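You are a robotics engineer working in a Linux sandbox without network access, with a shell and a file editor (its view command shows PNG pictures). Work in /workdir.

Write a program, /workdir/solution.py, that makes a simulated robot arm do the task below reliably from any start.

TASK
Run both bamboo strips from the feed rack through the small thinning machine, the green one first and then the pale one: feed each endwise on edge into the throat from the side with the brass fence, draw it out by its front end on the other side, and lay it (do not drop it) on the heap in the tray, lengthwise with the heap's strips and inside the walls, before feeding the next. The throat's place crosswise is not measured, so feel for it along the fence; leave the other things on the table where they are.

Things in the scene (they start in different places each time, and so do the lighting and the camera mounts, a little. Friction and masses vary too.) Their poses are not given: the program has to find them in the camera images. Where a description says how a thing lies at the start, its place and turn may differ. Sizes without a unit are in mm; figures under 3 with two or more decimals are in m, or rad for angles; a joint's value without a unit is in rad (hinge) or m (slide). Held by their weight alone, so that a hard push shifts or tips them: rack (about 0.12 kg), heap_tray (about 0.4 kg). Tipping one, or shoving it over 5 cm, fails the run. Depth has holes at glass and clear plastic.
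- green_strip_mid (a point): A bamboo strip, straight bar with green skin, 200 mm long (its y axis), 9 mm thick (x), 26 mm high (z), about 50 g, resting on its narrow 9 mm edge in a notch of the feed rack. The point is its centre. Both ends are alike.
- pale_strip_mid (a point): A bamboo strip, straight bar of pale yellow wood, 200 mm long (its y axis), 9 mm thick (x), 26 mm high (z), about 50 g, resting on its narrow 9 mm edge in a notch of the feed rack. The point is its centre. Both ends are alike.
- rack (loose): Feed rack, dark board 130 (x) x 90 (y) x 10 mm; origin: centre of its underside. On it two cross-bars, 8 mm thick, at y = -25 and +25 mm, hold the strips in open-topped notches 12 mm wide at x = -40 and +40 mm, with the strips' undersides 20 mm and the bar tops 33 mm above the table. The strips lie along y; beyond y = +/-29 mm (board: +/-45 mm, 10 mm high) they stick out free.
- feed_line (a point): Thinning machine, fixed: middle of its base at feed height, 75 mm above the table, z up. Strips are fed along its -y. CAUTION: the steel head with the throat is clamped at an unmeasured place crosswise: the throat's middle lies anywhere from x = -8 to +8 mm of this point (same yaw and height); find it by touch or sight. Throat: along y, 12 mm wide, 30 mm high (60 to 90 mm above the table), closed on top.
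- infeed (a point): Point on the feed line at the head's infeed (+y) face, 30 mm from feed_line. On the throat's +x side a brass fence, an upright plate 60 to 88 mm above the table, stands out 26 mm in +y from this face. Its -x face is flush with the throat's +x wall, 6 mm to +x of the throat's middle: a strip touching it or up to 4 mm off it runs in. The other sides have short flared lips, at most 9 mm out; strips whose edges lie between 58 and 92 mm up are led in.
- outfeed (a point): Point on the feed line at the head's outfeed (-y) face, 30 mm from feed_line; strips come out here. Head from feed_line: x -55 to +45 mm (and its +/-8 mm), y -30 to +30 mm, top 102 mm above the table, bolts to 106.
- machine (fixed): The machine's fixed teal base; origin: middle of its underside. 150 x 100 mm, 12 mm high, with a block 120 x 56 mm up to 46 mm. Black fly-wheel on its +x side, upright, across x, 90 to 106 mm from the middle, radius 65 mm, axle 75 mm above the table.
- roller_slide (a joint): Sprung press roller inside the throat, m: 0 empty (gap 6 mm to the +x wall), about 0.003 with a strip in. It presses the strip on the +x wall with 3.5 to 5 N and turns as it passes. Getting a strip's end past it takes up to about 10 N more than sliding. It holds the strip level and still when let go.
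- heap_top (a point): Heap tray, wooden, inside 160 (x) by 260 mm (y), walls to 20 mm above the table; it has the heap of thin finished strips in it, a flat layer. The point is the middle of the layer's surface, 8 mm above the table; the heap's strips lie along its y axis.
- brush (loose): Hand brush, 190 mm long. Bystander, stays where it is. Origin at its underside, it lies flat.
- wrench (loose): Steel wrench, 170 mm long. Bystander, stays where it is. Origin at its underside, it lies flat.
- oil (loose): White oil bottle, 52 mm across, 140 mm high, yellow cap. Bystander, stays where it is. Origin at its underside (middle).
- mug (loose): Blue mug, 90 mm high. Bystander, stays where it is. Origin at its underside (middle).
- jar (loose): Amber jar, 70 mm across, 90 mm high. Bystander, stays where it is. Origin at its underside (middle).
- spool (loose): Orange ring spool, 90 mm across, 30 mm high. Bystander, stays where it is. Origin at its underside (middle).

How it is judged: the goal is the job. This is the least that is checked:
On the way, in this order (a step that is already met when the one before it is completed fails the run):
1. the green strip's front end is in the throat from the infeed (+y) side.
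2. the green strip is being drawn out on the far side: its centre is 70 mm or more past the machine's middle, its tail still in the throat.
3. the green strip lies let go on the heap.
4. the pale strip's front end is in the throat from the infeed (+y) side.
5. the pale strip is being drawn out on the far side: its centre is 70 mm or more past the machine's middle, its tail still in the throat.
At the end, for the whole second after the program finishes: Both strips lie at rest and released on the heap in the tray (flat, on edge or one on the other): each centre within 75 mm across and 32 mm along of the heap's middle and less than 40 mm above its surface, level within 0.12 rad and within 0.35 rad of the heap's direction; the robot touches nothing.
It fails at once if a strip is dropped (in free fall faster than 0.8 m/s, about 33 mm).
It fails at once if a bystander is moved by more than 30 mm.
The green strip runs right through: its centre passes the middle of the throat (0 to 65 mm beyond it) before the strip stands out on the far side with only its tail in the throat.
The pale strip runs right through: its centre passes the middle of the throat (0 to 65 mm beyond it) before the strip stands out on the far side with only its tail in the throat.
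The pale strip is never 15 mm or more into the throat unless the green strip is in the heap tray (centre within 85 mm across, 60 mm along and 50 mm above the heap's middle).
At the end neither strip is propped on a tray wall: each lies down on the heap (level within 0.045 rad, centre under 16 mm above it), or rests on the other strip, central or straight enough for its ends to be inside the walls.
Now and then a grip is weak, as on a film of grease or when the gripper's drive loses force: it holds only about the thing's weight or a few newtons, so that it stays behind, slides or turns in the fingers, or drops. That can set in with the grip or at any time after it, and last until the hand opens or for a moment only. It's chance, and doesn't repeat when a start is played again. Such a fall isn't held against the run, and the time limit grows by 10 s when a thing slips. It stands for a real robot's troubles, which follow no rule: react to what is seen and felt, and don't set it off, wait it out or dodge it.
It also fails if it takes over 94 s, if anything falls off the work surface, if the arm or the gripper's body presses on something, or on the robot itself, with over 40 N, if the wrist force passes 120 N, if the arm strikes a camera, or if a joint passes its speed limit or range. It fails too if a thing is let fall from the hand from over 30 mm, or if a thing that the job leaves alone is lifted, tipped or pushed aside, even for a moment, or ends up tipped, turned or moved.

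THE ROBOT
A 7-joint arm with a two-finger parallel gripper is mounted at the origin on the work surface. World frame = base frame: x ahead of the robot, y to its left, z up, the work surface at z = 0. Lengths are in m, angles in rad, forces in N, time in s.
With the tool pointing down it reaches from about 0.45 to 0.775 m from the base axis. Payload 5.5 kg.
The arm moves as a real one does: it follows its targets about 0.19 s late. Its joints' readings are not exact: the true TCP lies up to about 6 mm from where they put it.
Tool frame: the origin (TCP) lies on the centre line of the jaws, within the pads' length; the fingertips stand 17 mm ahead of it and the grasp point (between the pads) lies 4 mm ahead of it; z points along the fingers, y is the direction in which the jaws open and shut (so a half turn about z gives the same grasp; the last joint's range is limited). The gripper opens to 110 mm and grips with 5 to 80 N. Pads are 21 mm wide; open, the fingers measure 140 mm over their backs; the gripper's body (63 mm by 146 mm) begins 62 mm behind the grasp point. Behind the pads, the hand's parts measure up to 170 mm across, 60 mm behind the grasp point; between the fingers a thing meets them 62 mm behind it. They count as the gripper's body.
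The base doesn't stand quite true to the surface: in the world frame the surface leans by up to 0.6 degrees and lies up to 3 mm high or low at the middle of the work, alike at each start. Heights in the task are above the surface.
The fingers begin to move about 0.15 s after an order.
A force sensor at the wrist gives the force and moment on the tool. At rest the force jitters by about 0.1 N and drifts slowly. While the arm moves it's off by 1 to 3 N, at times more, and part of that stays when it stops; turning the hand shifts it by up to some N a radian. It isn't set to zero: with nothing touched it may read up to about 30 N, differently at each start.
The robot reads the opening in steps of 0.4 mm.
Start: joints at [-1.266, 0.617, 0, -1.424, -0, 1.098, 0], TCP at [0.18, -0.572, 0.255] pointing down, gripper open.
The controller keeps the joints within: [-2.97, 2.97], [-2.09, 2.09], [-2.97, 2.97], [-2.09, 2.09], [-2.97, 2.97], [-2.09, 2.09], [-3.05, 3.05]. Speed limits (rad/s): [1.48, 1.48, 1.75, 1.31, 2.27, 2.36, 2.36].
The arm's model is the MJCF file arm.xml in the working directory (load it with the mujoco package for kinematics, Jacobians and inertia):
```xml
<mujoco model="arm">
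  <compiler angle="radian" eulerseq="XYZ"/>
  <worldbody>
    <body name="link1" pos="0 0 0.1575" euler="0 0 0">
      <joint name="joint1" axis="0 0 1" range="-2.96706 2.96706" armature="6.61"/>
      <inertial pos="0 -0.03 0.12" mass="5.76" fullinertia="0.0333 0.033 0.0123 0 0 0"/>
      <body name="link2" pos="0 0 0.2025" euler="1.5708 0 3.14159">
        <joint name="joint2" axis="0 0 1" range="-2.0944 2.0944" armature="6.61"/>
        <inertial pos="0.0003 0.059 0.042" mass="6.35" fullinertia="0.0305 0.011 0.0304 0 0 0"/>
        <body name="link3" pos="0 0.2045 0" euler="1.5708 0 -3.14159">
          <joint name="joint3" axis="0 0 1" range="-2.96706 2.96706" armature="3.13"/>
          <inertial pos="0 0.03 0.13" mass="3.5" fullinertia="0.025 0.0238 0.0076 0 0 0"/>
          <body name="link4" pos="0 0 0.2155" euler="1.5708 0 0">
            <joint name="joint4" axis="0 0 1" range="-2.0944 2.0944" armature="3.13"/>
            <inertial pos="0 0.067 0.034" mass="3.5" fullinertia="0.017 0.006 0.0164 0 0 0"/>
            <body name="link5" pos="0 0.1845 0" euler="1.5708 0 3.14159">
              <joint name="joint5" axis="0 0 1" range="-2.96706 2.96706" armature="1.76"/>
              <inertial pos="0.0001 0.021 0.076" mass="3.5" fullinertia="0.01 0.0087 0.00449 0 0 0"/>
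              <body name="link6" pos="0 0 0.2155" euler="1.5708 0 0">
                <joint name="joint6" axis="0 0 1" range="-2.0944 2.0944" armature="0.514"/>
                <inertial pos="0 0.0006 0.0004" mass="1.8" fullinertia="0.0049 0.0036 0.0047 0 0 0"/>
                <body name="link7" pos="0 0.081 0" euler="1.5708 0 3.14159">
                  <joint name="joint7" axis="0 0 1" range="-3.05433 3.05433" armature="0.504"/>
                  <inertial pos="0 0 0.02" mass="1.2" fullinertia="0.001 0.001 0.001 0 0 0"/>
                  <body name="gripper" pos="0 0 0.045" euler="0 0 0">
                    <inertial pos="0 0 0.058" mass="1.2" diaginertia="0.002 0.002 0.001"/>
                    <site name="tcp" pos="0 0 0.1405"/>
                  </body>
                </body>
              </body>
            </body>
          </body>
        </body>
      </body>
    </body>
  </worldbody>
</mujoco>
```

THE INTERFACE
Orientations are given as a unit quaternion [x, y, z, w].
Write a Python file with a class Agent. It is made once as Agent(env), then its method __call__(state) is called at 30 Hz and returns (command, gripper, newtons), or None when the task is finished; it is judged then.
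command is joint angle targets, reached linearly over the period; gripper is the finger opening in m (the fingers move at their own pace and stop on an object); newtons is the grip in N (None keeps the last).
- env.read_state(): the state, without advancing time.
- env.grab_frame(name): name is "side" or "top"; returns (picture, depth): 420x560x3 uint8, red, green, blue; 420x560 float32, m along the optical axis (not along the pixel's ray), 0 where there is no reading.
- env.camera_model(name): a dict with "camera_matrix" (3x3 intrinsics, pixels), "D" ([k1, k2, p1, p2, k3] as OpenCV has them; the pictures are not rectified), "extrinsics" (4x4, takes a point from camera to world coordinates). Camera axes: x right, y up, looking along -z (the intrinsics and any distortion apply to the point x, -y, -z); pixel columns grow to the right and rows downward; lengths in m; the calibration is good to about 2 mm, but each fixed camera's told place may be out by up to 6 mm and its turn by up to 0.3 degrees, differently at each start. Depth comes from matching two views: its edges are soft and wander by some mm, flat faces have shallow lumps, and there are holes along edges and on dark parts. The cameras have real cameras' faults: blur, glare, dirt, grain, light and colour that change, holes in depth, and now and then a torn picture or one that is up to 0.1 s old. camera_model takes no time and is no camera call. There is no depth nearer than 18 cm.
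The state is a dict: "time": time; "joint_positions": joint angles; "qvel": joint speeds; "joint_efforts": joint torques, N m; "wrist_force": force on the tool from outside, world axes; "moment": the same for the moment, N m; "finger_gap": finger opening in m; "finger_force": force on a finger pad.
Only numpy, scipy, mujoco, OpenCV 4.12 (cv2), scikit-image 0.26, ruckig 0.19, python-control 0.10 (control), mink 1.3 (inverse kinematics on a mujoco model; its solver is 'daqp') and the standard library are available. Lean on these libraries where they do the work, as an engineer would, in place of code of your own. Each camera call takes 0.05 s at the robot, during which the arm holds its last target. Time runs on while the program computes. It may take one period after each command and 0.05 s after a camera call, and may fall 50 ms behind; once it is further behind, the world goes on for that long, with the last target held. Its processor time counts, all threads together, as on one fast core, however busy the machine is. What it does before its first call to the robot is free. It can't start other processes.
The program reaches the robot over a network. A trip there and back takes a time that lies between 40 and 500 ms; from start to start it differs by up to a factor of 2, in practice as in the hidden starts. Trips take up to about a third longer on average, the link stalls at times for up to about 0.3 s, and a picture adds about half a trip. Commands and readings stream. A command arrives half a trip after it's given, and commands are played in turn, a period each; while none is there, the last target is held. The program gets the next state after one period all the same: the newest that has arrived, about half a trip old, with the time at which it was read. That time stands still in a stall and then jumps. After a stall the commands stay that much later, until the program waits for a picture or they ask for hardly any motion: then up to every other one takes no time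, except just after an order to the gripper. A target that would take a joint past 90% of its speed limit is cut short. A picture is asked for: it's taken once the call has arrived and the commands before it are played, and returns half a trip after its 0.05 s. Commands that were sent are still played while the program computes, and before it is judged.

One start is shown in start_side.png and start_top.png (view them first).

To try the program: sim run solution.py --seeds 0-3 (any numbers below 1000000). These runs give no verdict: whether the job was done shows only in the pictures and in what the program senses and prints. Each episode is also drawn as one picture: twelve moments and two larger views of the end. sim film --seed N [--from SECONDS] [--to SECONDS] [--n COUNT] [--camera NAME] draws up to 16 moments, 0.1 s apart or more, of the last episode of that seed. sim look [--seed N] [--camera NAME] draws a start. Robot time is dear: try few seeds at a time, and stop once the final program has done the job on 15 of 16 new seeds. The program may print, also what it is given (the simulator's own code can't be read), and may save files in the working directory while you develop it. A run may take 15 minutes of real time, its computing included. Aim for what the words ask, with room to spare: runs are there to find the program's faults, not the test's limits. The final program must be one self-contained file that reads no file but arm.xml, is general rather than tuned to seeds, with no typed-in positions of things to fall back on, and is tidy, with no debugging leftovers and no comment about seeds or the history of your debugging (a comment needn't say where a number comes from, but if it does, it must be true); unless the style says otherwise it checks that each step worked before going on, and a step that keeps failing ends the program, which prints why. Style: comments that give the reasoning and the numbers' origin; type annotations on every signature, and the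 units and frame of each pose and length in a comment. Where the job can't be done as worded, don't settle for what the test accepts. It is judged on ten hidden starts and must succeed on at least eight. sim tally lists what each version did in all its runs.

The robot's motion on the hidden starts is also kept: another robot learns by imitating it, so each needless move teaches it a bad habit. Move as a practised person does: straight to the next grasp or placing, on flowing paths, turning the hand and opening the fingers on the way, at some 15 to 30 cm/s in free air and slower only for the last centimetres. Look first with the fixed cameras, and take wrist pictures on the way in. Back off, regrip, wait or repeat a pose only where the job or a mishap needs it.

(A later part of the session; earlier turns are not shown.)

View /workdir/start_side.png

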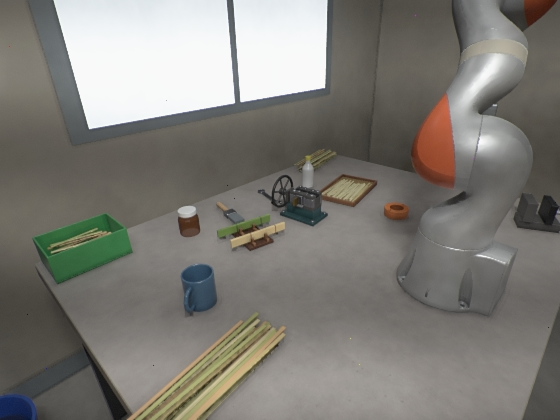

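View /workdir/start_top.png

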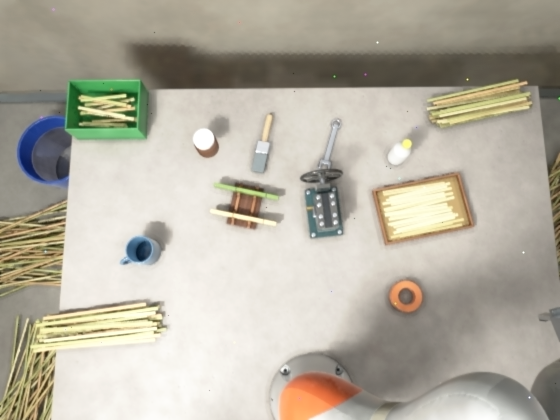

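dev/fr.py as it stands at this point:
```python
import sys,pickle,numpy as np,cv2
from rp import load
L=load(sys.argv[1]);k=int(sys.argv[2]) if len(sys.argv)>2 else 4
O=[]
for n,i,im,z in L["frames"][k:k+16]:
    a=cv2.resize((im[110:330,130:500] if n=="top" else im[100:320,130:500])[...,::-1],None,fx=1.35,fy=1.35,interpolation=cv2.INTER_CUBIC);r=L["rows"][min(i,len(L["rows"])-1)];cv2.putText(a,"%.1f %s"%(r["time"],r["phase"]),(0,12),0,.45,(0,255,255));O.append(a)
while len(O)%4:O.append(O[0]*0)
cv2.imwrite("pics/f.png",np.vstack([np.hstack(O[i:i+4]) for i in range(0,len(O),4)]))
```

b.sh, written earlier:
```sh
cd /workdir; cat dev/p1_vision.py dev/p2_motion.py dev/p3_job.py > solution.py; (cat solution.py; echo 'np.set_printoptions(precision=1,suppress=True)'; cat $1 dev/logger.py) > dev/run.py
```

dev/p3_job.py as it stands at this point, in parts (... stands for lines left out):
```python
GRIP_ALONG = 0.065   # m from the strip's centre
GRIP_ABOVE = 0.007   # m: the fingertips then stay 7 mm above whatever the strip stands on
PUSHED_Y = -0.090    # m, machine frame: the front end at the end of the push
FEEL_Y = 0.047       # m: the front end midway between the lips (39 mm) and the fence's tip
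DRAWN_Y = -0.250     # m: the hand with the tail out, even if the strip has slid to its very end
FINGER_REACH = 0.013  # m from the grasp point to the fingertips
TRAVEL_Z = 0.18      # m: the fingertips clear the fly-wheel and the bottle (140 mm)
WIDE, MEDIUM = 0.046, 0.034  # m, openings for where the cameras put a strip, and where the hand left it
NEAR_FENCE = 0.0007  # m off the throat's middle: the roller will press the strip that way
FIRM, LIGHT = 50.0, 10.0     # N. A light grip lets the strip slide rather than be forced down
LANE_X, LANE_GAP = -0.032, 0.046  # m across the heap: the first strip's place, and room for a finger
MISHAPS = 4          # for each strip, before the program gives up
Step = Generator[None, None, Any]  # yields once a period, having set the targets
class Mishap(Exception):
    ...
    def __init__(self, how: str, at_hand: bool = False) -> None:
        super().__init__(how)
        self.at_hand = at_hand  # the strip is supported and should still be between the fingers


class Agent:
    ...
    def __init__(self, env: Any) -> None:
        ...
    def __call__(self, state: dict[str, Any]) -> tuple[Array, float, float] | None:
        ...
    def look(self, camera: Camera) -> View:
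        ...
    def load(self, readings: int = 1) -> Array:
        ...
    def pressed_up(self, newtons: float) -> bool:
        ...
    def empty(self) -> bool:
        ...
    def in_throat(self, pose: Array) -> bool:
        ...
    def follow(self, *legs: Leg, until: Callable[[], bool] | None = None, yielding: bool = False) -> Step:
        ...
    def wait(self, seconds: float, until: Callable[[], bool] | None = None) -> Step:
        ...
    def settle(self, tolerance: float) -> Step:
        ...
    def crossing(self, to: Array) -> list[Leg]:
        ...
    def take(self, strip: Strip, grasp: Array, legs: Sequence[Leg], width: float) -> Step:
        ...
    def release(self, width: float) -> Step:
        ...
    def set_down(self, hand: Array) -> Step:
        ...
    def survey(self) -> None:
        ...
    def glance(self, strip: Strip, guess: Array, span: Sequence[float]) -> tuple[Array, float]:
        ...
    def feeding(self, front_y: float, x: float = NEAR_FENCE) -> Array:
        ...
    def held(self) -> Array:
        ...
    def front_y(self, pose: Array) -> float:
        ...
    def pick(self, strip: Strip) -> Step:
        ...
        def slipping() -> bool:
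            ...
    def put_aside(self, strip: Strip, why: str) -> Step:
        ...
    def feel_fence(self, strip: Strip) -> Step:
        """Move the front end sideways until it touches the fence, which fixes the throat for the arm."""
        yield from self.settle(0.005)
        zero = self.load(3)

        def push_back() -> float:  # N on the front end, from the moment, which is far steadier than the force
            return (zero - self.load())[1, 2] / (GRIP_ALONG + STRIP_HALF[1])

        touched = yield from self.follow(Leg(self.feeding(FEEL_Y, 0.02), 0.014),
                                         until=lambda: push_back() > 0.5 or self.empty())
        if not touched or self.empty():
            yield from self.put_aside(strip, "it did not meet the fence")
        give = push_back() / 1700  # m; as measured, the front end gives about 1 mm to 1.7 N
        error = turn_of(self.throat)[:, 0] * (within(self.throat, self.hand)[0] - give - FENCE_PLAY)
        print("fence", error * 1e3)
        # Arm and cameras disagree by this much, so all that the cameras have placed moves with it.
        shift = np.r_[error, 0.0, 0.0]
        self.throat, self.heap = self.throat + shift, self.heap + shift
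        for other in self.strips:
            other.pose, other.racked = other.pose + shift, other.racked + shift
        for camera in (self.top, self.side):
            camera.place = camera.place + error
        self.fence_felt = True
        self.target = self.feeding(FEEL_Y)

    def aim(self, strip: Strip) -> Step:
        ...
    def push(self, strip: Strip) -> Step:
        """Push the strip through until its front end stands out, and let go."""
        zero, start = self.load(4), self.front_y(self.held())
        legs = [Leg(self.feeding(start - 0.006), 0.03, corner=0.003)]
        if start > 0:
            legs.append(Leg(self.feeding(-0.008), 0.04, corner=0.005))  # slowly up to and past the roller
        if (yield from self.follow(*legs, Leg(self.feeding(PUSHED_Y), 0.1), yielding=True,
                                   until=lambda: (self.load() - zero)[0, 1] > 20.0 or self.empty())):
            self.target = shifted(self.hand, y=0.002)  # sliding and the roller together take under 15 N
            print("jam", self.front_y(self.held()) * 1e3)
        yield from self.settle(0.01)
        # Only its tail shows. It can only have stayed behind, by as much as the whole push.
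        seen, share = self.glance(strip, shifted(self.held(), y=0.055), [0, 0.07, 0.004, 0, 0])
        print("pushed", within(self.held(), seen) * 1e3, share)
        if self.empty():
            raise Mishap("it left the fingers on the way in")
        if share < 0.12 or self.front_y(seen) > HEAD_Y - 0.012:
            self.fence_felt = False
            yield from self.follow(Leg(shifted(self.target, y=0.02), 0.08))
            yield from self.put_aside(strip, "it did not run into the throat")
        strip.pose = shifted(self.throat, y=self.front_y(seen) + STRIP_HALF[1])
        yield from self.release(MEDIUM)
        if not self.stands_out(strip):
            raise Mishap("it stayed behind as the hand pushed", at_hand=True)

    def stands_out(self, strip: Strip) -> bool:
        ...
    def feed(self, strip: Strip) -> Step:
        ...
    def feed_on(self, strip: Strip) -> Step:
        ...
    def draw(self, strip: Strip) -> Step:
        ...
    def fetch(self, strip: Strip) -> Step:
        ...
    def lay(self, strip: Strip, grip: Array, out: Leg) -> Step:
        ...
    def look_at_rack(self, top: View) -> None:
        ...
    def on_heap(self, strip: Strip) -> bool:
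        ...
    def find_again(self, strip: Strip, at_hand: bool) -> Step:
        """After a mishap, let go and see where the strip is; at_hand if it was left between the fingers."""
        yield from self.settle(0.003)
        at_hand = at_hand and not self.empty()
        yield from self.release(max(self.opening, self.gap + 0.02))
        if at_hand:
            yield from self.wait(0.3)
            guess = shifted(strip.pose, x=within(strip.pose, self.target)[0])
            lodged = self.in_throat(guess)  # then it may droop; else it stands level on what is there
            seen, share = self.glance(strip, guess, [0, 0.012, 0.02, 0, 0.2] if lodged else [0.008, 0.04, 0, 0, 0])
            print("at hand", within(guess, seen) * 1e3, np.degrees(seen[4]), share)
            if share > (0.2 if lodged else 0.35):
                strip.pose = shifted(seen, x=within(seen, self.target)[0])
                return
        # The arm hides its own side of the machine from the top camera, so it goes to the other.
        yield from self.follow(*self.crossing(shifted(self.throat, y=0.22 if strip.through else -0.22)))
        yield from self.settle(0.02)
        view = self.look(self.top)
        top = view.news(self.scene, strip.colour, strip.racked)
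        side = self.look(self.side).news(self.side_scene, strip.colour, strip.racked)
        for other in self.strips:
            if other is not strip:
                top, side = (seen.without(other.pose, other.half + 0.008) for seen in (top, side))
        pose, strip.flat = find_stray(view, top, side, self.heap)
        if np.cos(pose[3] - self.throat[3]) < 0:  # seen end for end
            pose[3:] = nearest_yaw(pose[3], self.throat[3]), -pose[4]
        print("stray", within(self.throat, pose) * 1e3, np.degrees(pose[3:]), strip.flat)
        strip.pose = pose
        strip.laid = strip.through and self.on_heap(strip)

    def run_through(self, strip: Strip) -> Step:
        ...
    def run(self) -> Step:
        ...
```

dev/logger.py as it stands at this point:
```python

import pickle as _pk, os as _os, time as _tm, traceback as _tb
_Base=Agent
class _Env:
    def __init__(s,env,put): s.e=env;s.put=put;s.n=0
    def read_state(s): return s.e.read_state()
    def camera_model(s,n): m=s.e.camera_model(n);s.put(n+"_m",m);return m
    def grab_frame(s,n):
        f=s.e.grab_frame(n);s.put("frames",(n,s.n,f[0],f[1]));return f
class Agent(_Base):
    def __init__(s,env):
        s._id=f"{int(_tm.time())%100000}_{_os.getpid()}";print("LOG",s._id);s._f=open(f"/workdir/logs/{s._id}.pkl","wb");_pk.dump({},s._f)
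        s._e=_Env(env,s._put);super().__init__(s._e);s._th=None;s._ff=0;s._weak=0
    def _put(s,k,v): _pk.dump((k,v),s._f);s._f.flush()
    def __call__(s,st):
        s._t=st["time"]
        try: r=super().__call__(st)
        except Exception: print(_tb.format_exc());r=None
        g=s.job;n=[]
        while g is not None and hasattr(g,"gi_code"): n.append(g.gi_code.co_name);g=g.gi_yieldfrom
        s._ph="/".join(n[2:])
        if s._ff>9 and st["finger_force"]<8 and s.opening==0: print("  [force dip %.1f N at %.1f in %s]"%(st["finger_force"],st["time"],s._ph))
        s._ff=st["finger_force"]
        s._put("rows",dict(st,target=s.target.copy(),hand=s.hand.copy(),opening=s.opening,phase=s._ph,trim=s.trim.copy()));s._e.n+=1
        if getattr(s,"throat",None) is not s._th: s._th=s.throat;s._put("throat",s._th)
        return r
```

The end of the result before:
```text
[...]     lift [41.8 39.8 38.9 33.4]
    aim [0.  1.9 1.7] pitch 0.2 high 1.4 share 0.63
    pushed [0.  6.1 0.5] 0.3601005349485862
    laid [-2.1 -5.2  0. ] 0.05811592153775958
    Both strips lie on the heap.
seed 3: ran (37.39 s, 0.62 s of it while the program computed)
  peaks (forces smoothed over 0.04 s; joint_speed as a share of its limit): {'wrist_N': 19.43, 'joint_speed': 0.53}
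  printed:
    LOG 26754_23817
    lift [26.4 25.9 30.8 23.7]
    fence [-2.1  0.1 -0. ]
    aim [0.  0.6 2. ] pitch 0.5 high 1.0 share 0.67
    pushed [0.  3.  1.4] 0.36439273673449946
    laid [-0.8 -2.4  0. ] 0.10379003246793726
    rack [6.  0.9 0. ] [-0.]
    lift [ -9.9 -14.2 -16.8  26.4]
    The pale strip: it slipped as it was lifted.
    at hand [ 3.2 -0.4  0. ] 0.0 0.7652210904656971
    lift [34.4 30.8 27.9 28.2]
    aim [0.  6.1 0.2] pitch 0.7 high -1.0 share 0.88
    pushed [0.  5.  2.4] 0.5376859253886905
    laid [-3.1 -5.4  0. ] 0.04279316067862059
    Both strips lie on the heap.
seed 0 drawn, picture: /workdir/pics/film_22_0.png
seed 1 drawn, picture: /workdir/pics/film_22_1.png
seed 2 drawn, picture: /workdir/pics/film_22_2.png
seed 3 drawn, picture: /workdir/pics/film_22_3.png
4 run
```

```bash
cd /workdir; python dev/plot.py 26754_23817 19 37;  python dev/plot.py 26754_23815 22 28 pics/b.png; python dev/fr.py 26754_23815 4
```

View /workdir/pics/a.png

View /workdir/pics/b.png

View /workdir/pics/film_22_3.png

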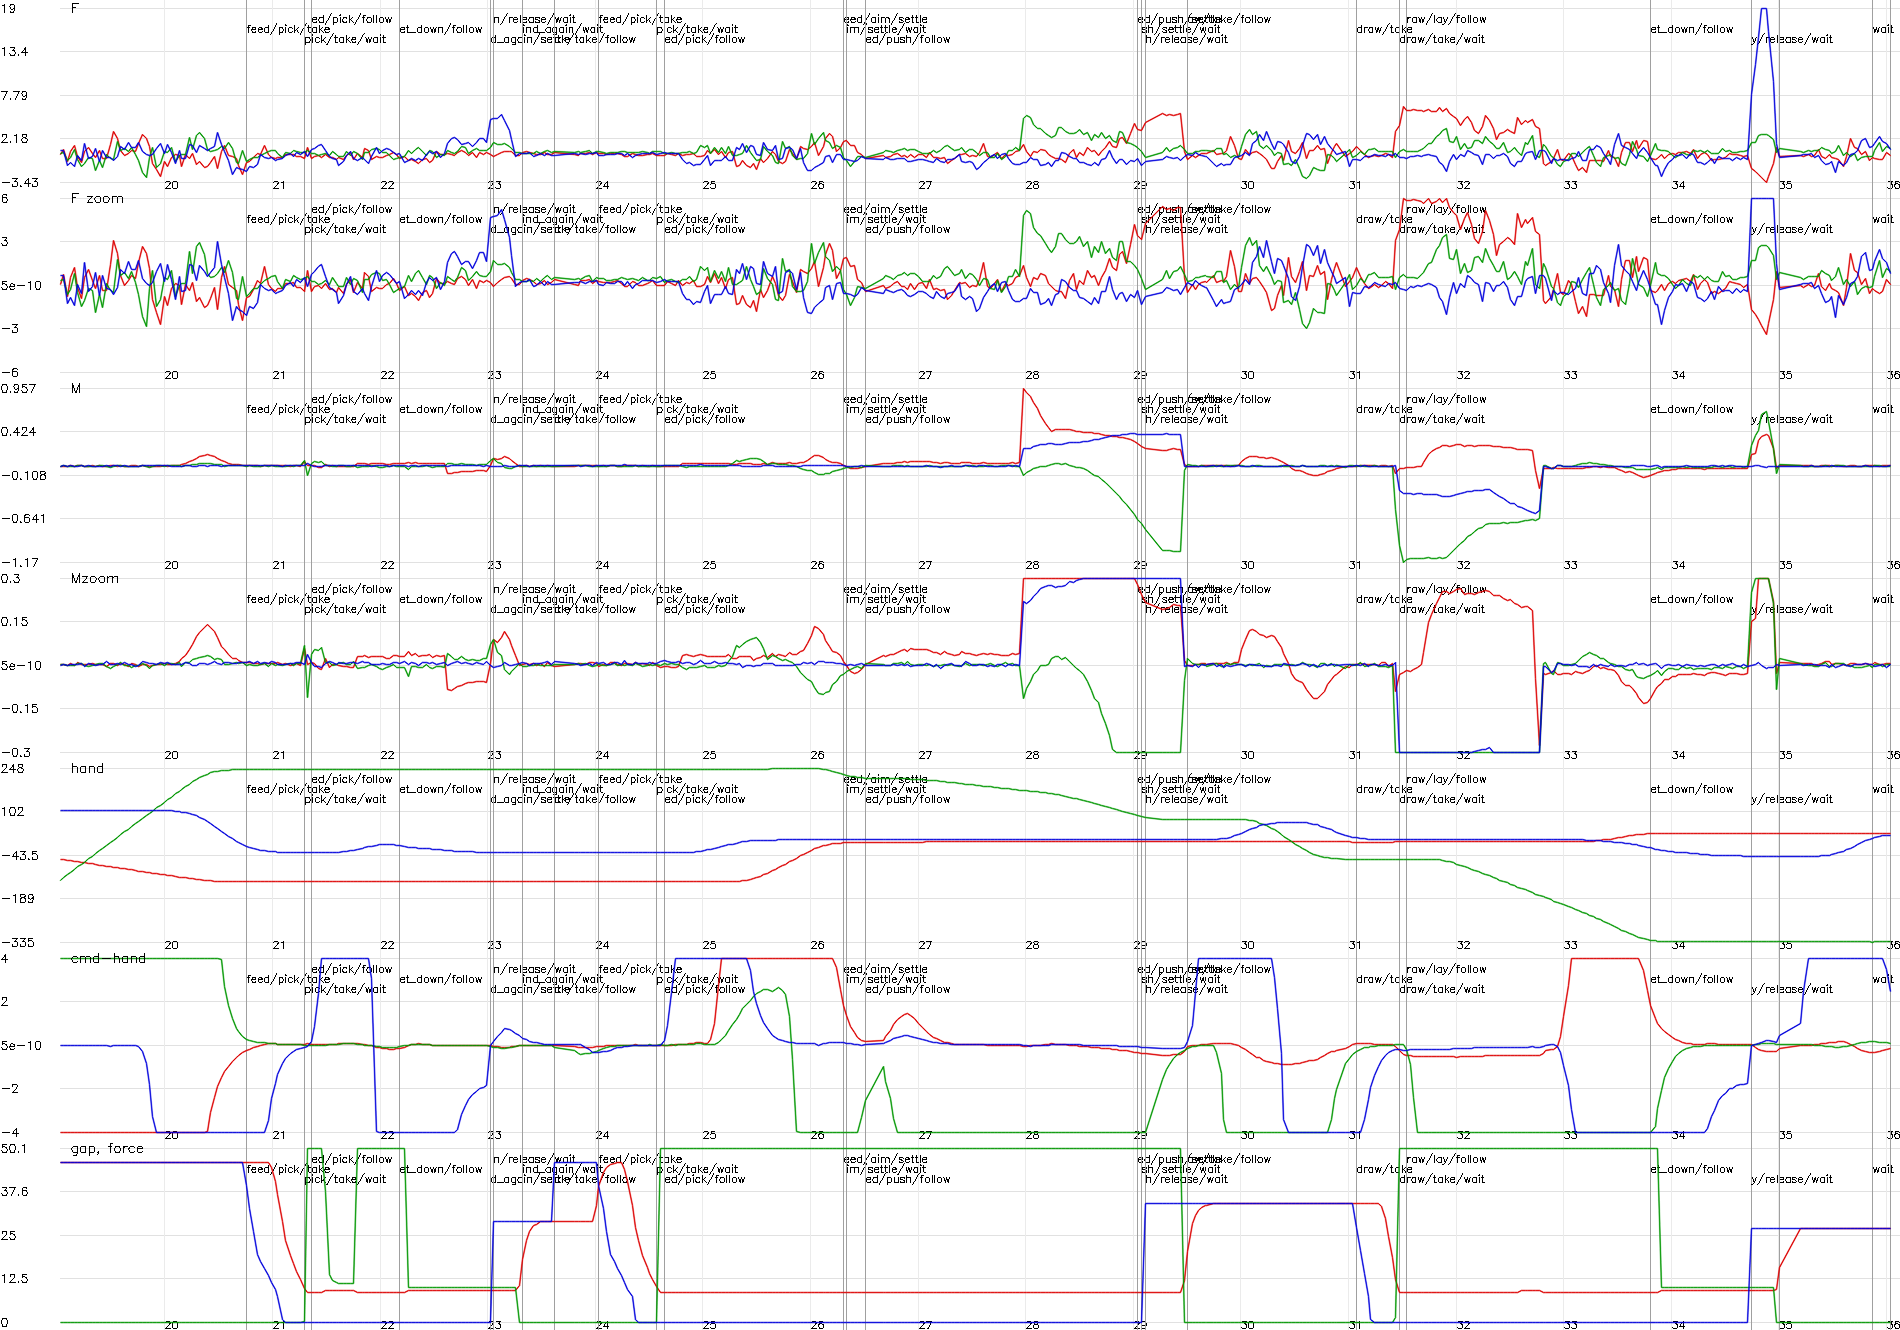

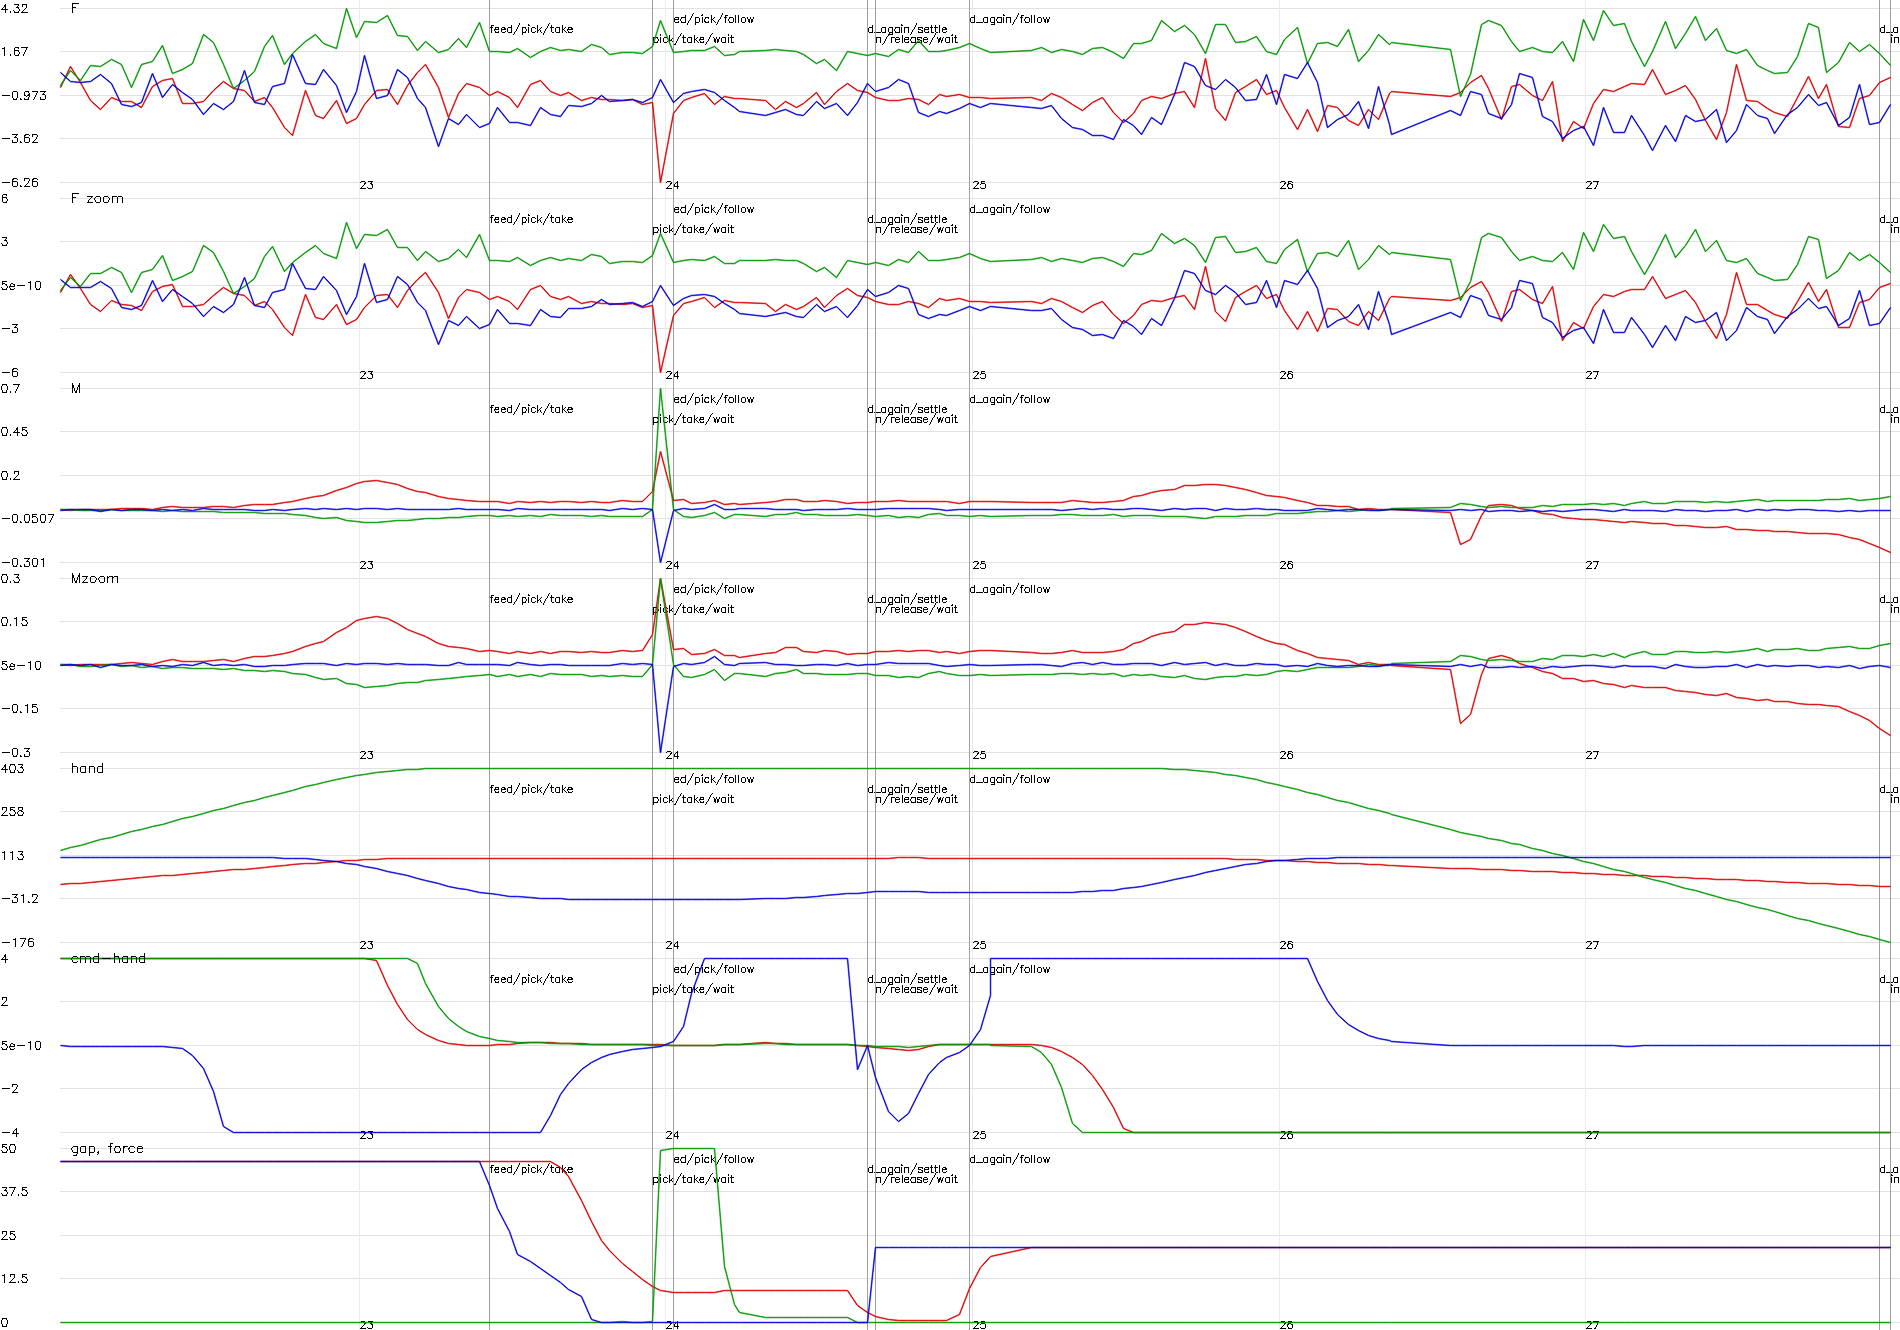

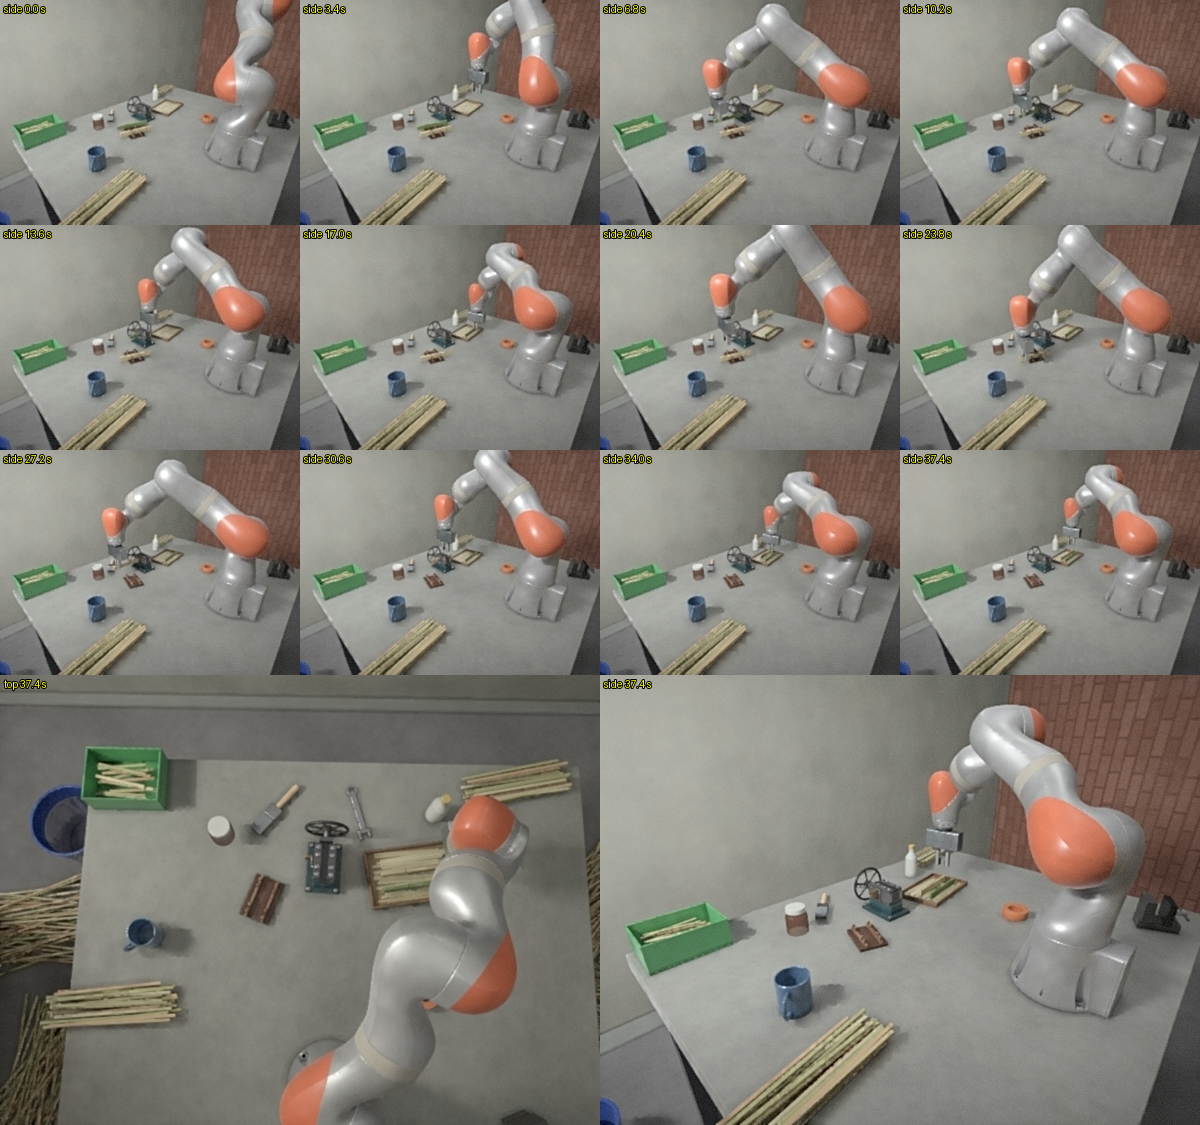

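```bash
cd /workdir; python - <<'E'
s=open("dev/p3_job.py").read()
s=s.replace('''        at_hand = at_hand and not self.empty()
        yield from self.release(max(self.opening, self.gap + 0.02))
        if at_hand:
''','''        yield from self.release(max(self.opening, self.gap + 0.02, WIDE * at_hand))
        if at_hand and abs(within(strip.pose, self.target)[0]) < 0.01:
''')
s=s.replace("yield from self.settle(0.01)\n","yield from self.settle(0.005)\n").replace("at_hand if it was left between the fingers","at_hand if it should be by the fingers").replace("# the strip is supported and should still be between the fingers","# the strip should be resting between the fingers, or just below")
open("dev/p3_job.py","w").write(s)
E
sed -i 's/if s._ff>9 and st\["finger_force"\]<8 and s.opening==0/if s._ff>.6*s.grip and st["finger_force"]<.6*s.grip and s.opening==0 and s.grip>20/' dev/logger.py
sh dev/b.sh; sim run dev/run.py --seeds 4-11 | grep -v "drawn\|printed"
```

```text
seed 4: ran (35.57 s, 0.64 s of it while the program computed)
  peaks (forces smoothed over 0.04 s; joint_speed as a share of its limit): {'wrist_N': 17.84, 'joint_speed': 0.54}
    LOG 26842_28154
    lift [28.7 33.8 38.  32.3]
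    fence [0.2 0.  0. ]
    aim [0.  1.5 3.9] pitch 0.9 high 2.3 share 0.70
    pushed [0.  4.4 3.1] 0.360831074781659
    laid [-3.4 -8.8  0. ] 0.08832465764021956
    rack [4.5 4.4 0. ] [-2.6]
    lift [35.9 37.6 38.  41.4]
    aim [0.  2.4 1.6] pitch 1.3 high -0.7 share 0.88
    pushed [0.  0.6 4. ] 0.5523935006829749
    laid [-6.4 -1.4  0. ] 0.04271786222451629
    Both strips lie on the heap.
seed 5: ran (37.53 s, 0.61 s of it while the program computed)
  peaks (forces smoothed over 0.04 s; joint_speed as a share of its limit): {'wrist_N': 21.74, 'joint_speed': 0.48}
    LOG 26842_28149
    lift [41.3 51.3 39.7 40.8]
    fence [-1.4  0.1 -0. ]
    aim [0.  4.4 2.9] pitch 0.5 high 2.1 share 0.62
    pushed [-0.   5.4  1.3] 0.3522206504240835
    laid [-6.3 -1.9  0. ] 0.08035713478420832
    rack [ 1.9 -3.2  0. ] [-1.4]
    lift [32.1 25.4 32.6 35.9]
    aim [ 0.  -1.6  1. ] pitch -0.9 high 2.5 share 1.16
    pushed [ 0.   5.6 -0.4] 0.6762368486197596
    laid [ -8.5 -12.4   0. ] 0.055307026916914165
    Both strips lie on the heap.
seed 6: ran (36.92 s, 0.64 s of it while the program computed)
  peaks (forces smoothed over 0.04 s; joint_speed as a share of its limit): {'wrist_N': 21.49, 'joint_speed': 0.5}
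    LOG 26842_28150
    lift [41.5 31.6 39.2 41.4]
    fence [ 2.6 -0.3  0. ]
    aim [ 0.  -1.7  1.5] pitch 0.6 high 0.6 share 0.94
    pushed [ 0.  -0.8  0.5] 0.4653412267875101
    laid [-2.  -5.2  0. ] 0.10017231146553193
    rack [ 0.4 -1.2  0. ] [0.3]
    lift [26.2 27.4 22.6 30. ]
    aim [-0.   1.7 -0.2] pitch 0.4 high -1.0 share 0.85
    pushed [-0.   3.2  0.7] 0.5233285198239142
    laid [-0.7 -6.2  0. ] 0.036434125602390205
    Both strips lie on the heap.
seed 7: ran (38.18 s, 0.59 s of it while the program computed)
  peaks (forces smoothed over 0.04 s; joint_speed as a share of its limit): {'wrist_N': 20.57, 'joint_speed': 0.66}
    LOG 26842_28151
    lift [34.8 37.5 37.6 40.4]
    fence [3.7 0.4 0. ]
    aim [-0.   4.4  2.6] pitch 0.5 high 1.8 share 0.77
    pushed [-0.   6.8  0.2] 0.35873888269863946
    laid [ 0.7 -4.8  0. ] 0.10970757451863233
    rack [-0.4  0.3  0. ] [-0.]
    lift [35.1 35.1 32.1 33.4]
    aim [ 0.  -1.6  0.8] pitch -0.4 high 1.5 share 0.91
    pushed [0.  1.7 0.4] 0.5005264222904499
    laid [-3.9 -9.6  0. ] 0.04542973998825566
    Both strips lie on the heap.
seed 8: ran (37.29 s, 0.64 s of it while the program computed)
  peaks (forces smoothed over 0.04 s; joint_speed as a share of its limit): {'wrist_N': 20.98, 'joint_speed': 0.52}
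    LOG 26889_30225
    lift [28.  33.5 39.9 35.5]
    fence [-2.7  0.2 -0. ]
    aim [-0.   4.1  3.3] pitch 1.5 high 0.6 share 0.67
    pushed [-0.   2.9  1.2] 0.34940884176022746
    laid [-1.8 -8.5  0. ] 0.19537319438049247
    rack [ 7.4 -0.7  0. ] [-0.8]
    lift [39.6 33.8 25.6 28.7]
    aim [0.  1.8 1.8] pitch 0.7 high 0.5 share 0.73
    pushed [-0.   2.   1.6] 0.4285284676114543
    laid [-4.7 -5.6  0. ] 0.06460655925720309
    Both strips lie on the heap.
seed 9: ran (34.73 s, 0.56 s of it while the program computed)
  peaks (forces smoothed over 0.04 s; joint_speed as a share of its limit): {'wrist_N': 18.64, 'joint_speed': 0.54}
    LOG 26889_30226
    lift [41.5 41.2 41.7 39. ]
    fence [-6.4  0.3 -0. ]
    aim [0.  4.5 1.9] pitch 0.9 high 0.4 share 0.62
    pushed [-0.   5.2  1.6] 0.35506996886101694
      [force dip 21.1 N at 15.4 in draw/lay/follow]
    laid [-2.9 -1.9  0. ] 0.09825241595509321
    rack [10.9  4.7  0. ] [2.]
    lift [33.7 35.5 42.7 42.3]
    aim [-0.   0.6  0.7] pitch -0.0 high 0.7 share 0.72
    pushed [-0.   1.8  1.3] 0.4694213723120833
    laid [-5.5 -0.8  0. ] 0.04022612147910175
    Both strips lie on the heap.
seed 10: ran (36.82 s, 0.61 s of it while the program computed)
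  peaks (forces smoothed over 0.04 s; joint_speed as a share of its limit): {'wrist_N': 21.7, 'joint_speed': 0.53}
    LOG 26891_30312
    lift [22.2 26.5 24.3 23.6]
    fence [-0.4  0.  -0. ]
    aim [-0.   3.4  3.2] pitch 1.1 high 1.3 share 0.65
    pushed [-0.   1.9  0.9] 0.38814628230954723
    laid [-1.6 -2.2  0. ] 0.1266811607172686
    rack [6.3 1.9 0. ] [1.]
    lift [22.7 21.7 25.3 27.8]
    aim [-0.   2.4  2.6] pitch 0.2 high 2.3 share 0.80
    pushed [-0.   1.8  1. ] 0.5092679283534824
    laid [-3.4  9.7  0. ] 0.040993085152143026
    Both strips lie on the heap.
seed 11: ran (78.18 s, 2.67 s of it while the program computed)
  peaks (forces smoothed over 0.04 s; joint_speed as a share of its limit): {'wrist_N': 96.81, 'joint_speed': 0.45}
    LOG 26900_30854
    lift [43.9 39.  42.2 41.8]
    fence [0.3 0.  0. ]
    aim [0.  1.7 1.6] pitch 1.0 high -0.0 share 0.58
    pushed [0.  3.7 1.7] 0.3941028706980991
      [force dip 21.1 N at 14.5 in draw/lay/follow]
    The green strip: it left the fingers on its way to the heap.
    stray [ 3.4  6.3 -1.9] [ 1.4 -0.1] False
    laid [-0.8  1.3  0. ] 0.09266001533937054
    rack [ 4.6 -0.6  0. ] [-1.8]
    lift [30.6 30.7 30.2 30.2]
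    aim [ 0.   3.4 -0.1] pitch 0.9 high -1.7 share 0.61
    pushed [0.  3.8 1.4] 0.3909273075177429
      [force dip 15.8 N at 37.3 in draw/lay/follow]
    The pale strip: it left the fingers on its way to the heap.
    stray [-128.2 -243.4  -62.5] [-4.9  0. ] True
    The pale strip: the fingers closed to 16 mm, not on it.
    stray [-128.8 -241.7  -62.5] [-5.  0.] True
    The pale strip: the fingers closed to 32 mm, not on it.
    stray [-129.6 -240.9  -62.5] [-4.8  0. ] True
    The pale strip: the fingers closed to 31 mm, not on it.
    stray [-141.3 -257.4  -54. ] [-5.  0.] False
      [force dip 29.3 N at 75.0 in fetch/take]
    The pale strip: the fingers closed to 22 mm, not on it.
    Stopped: the pale strip went wrong 5 times.
8 run
```

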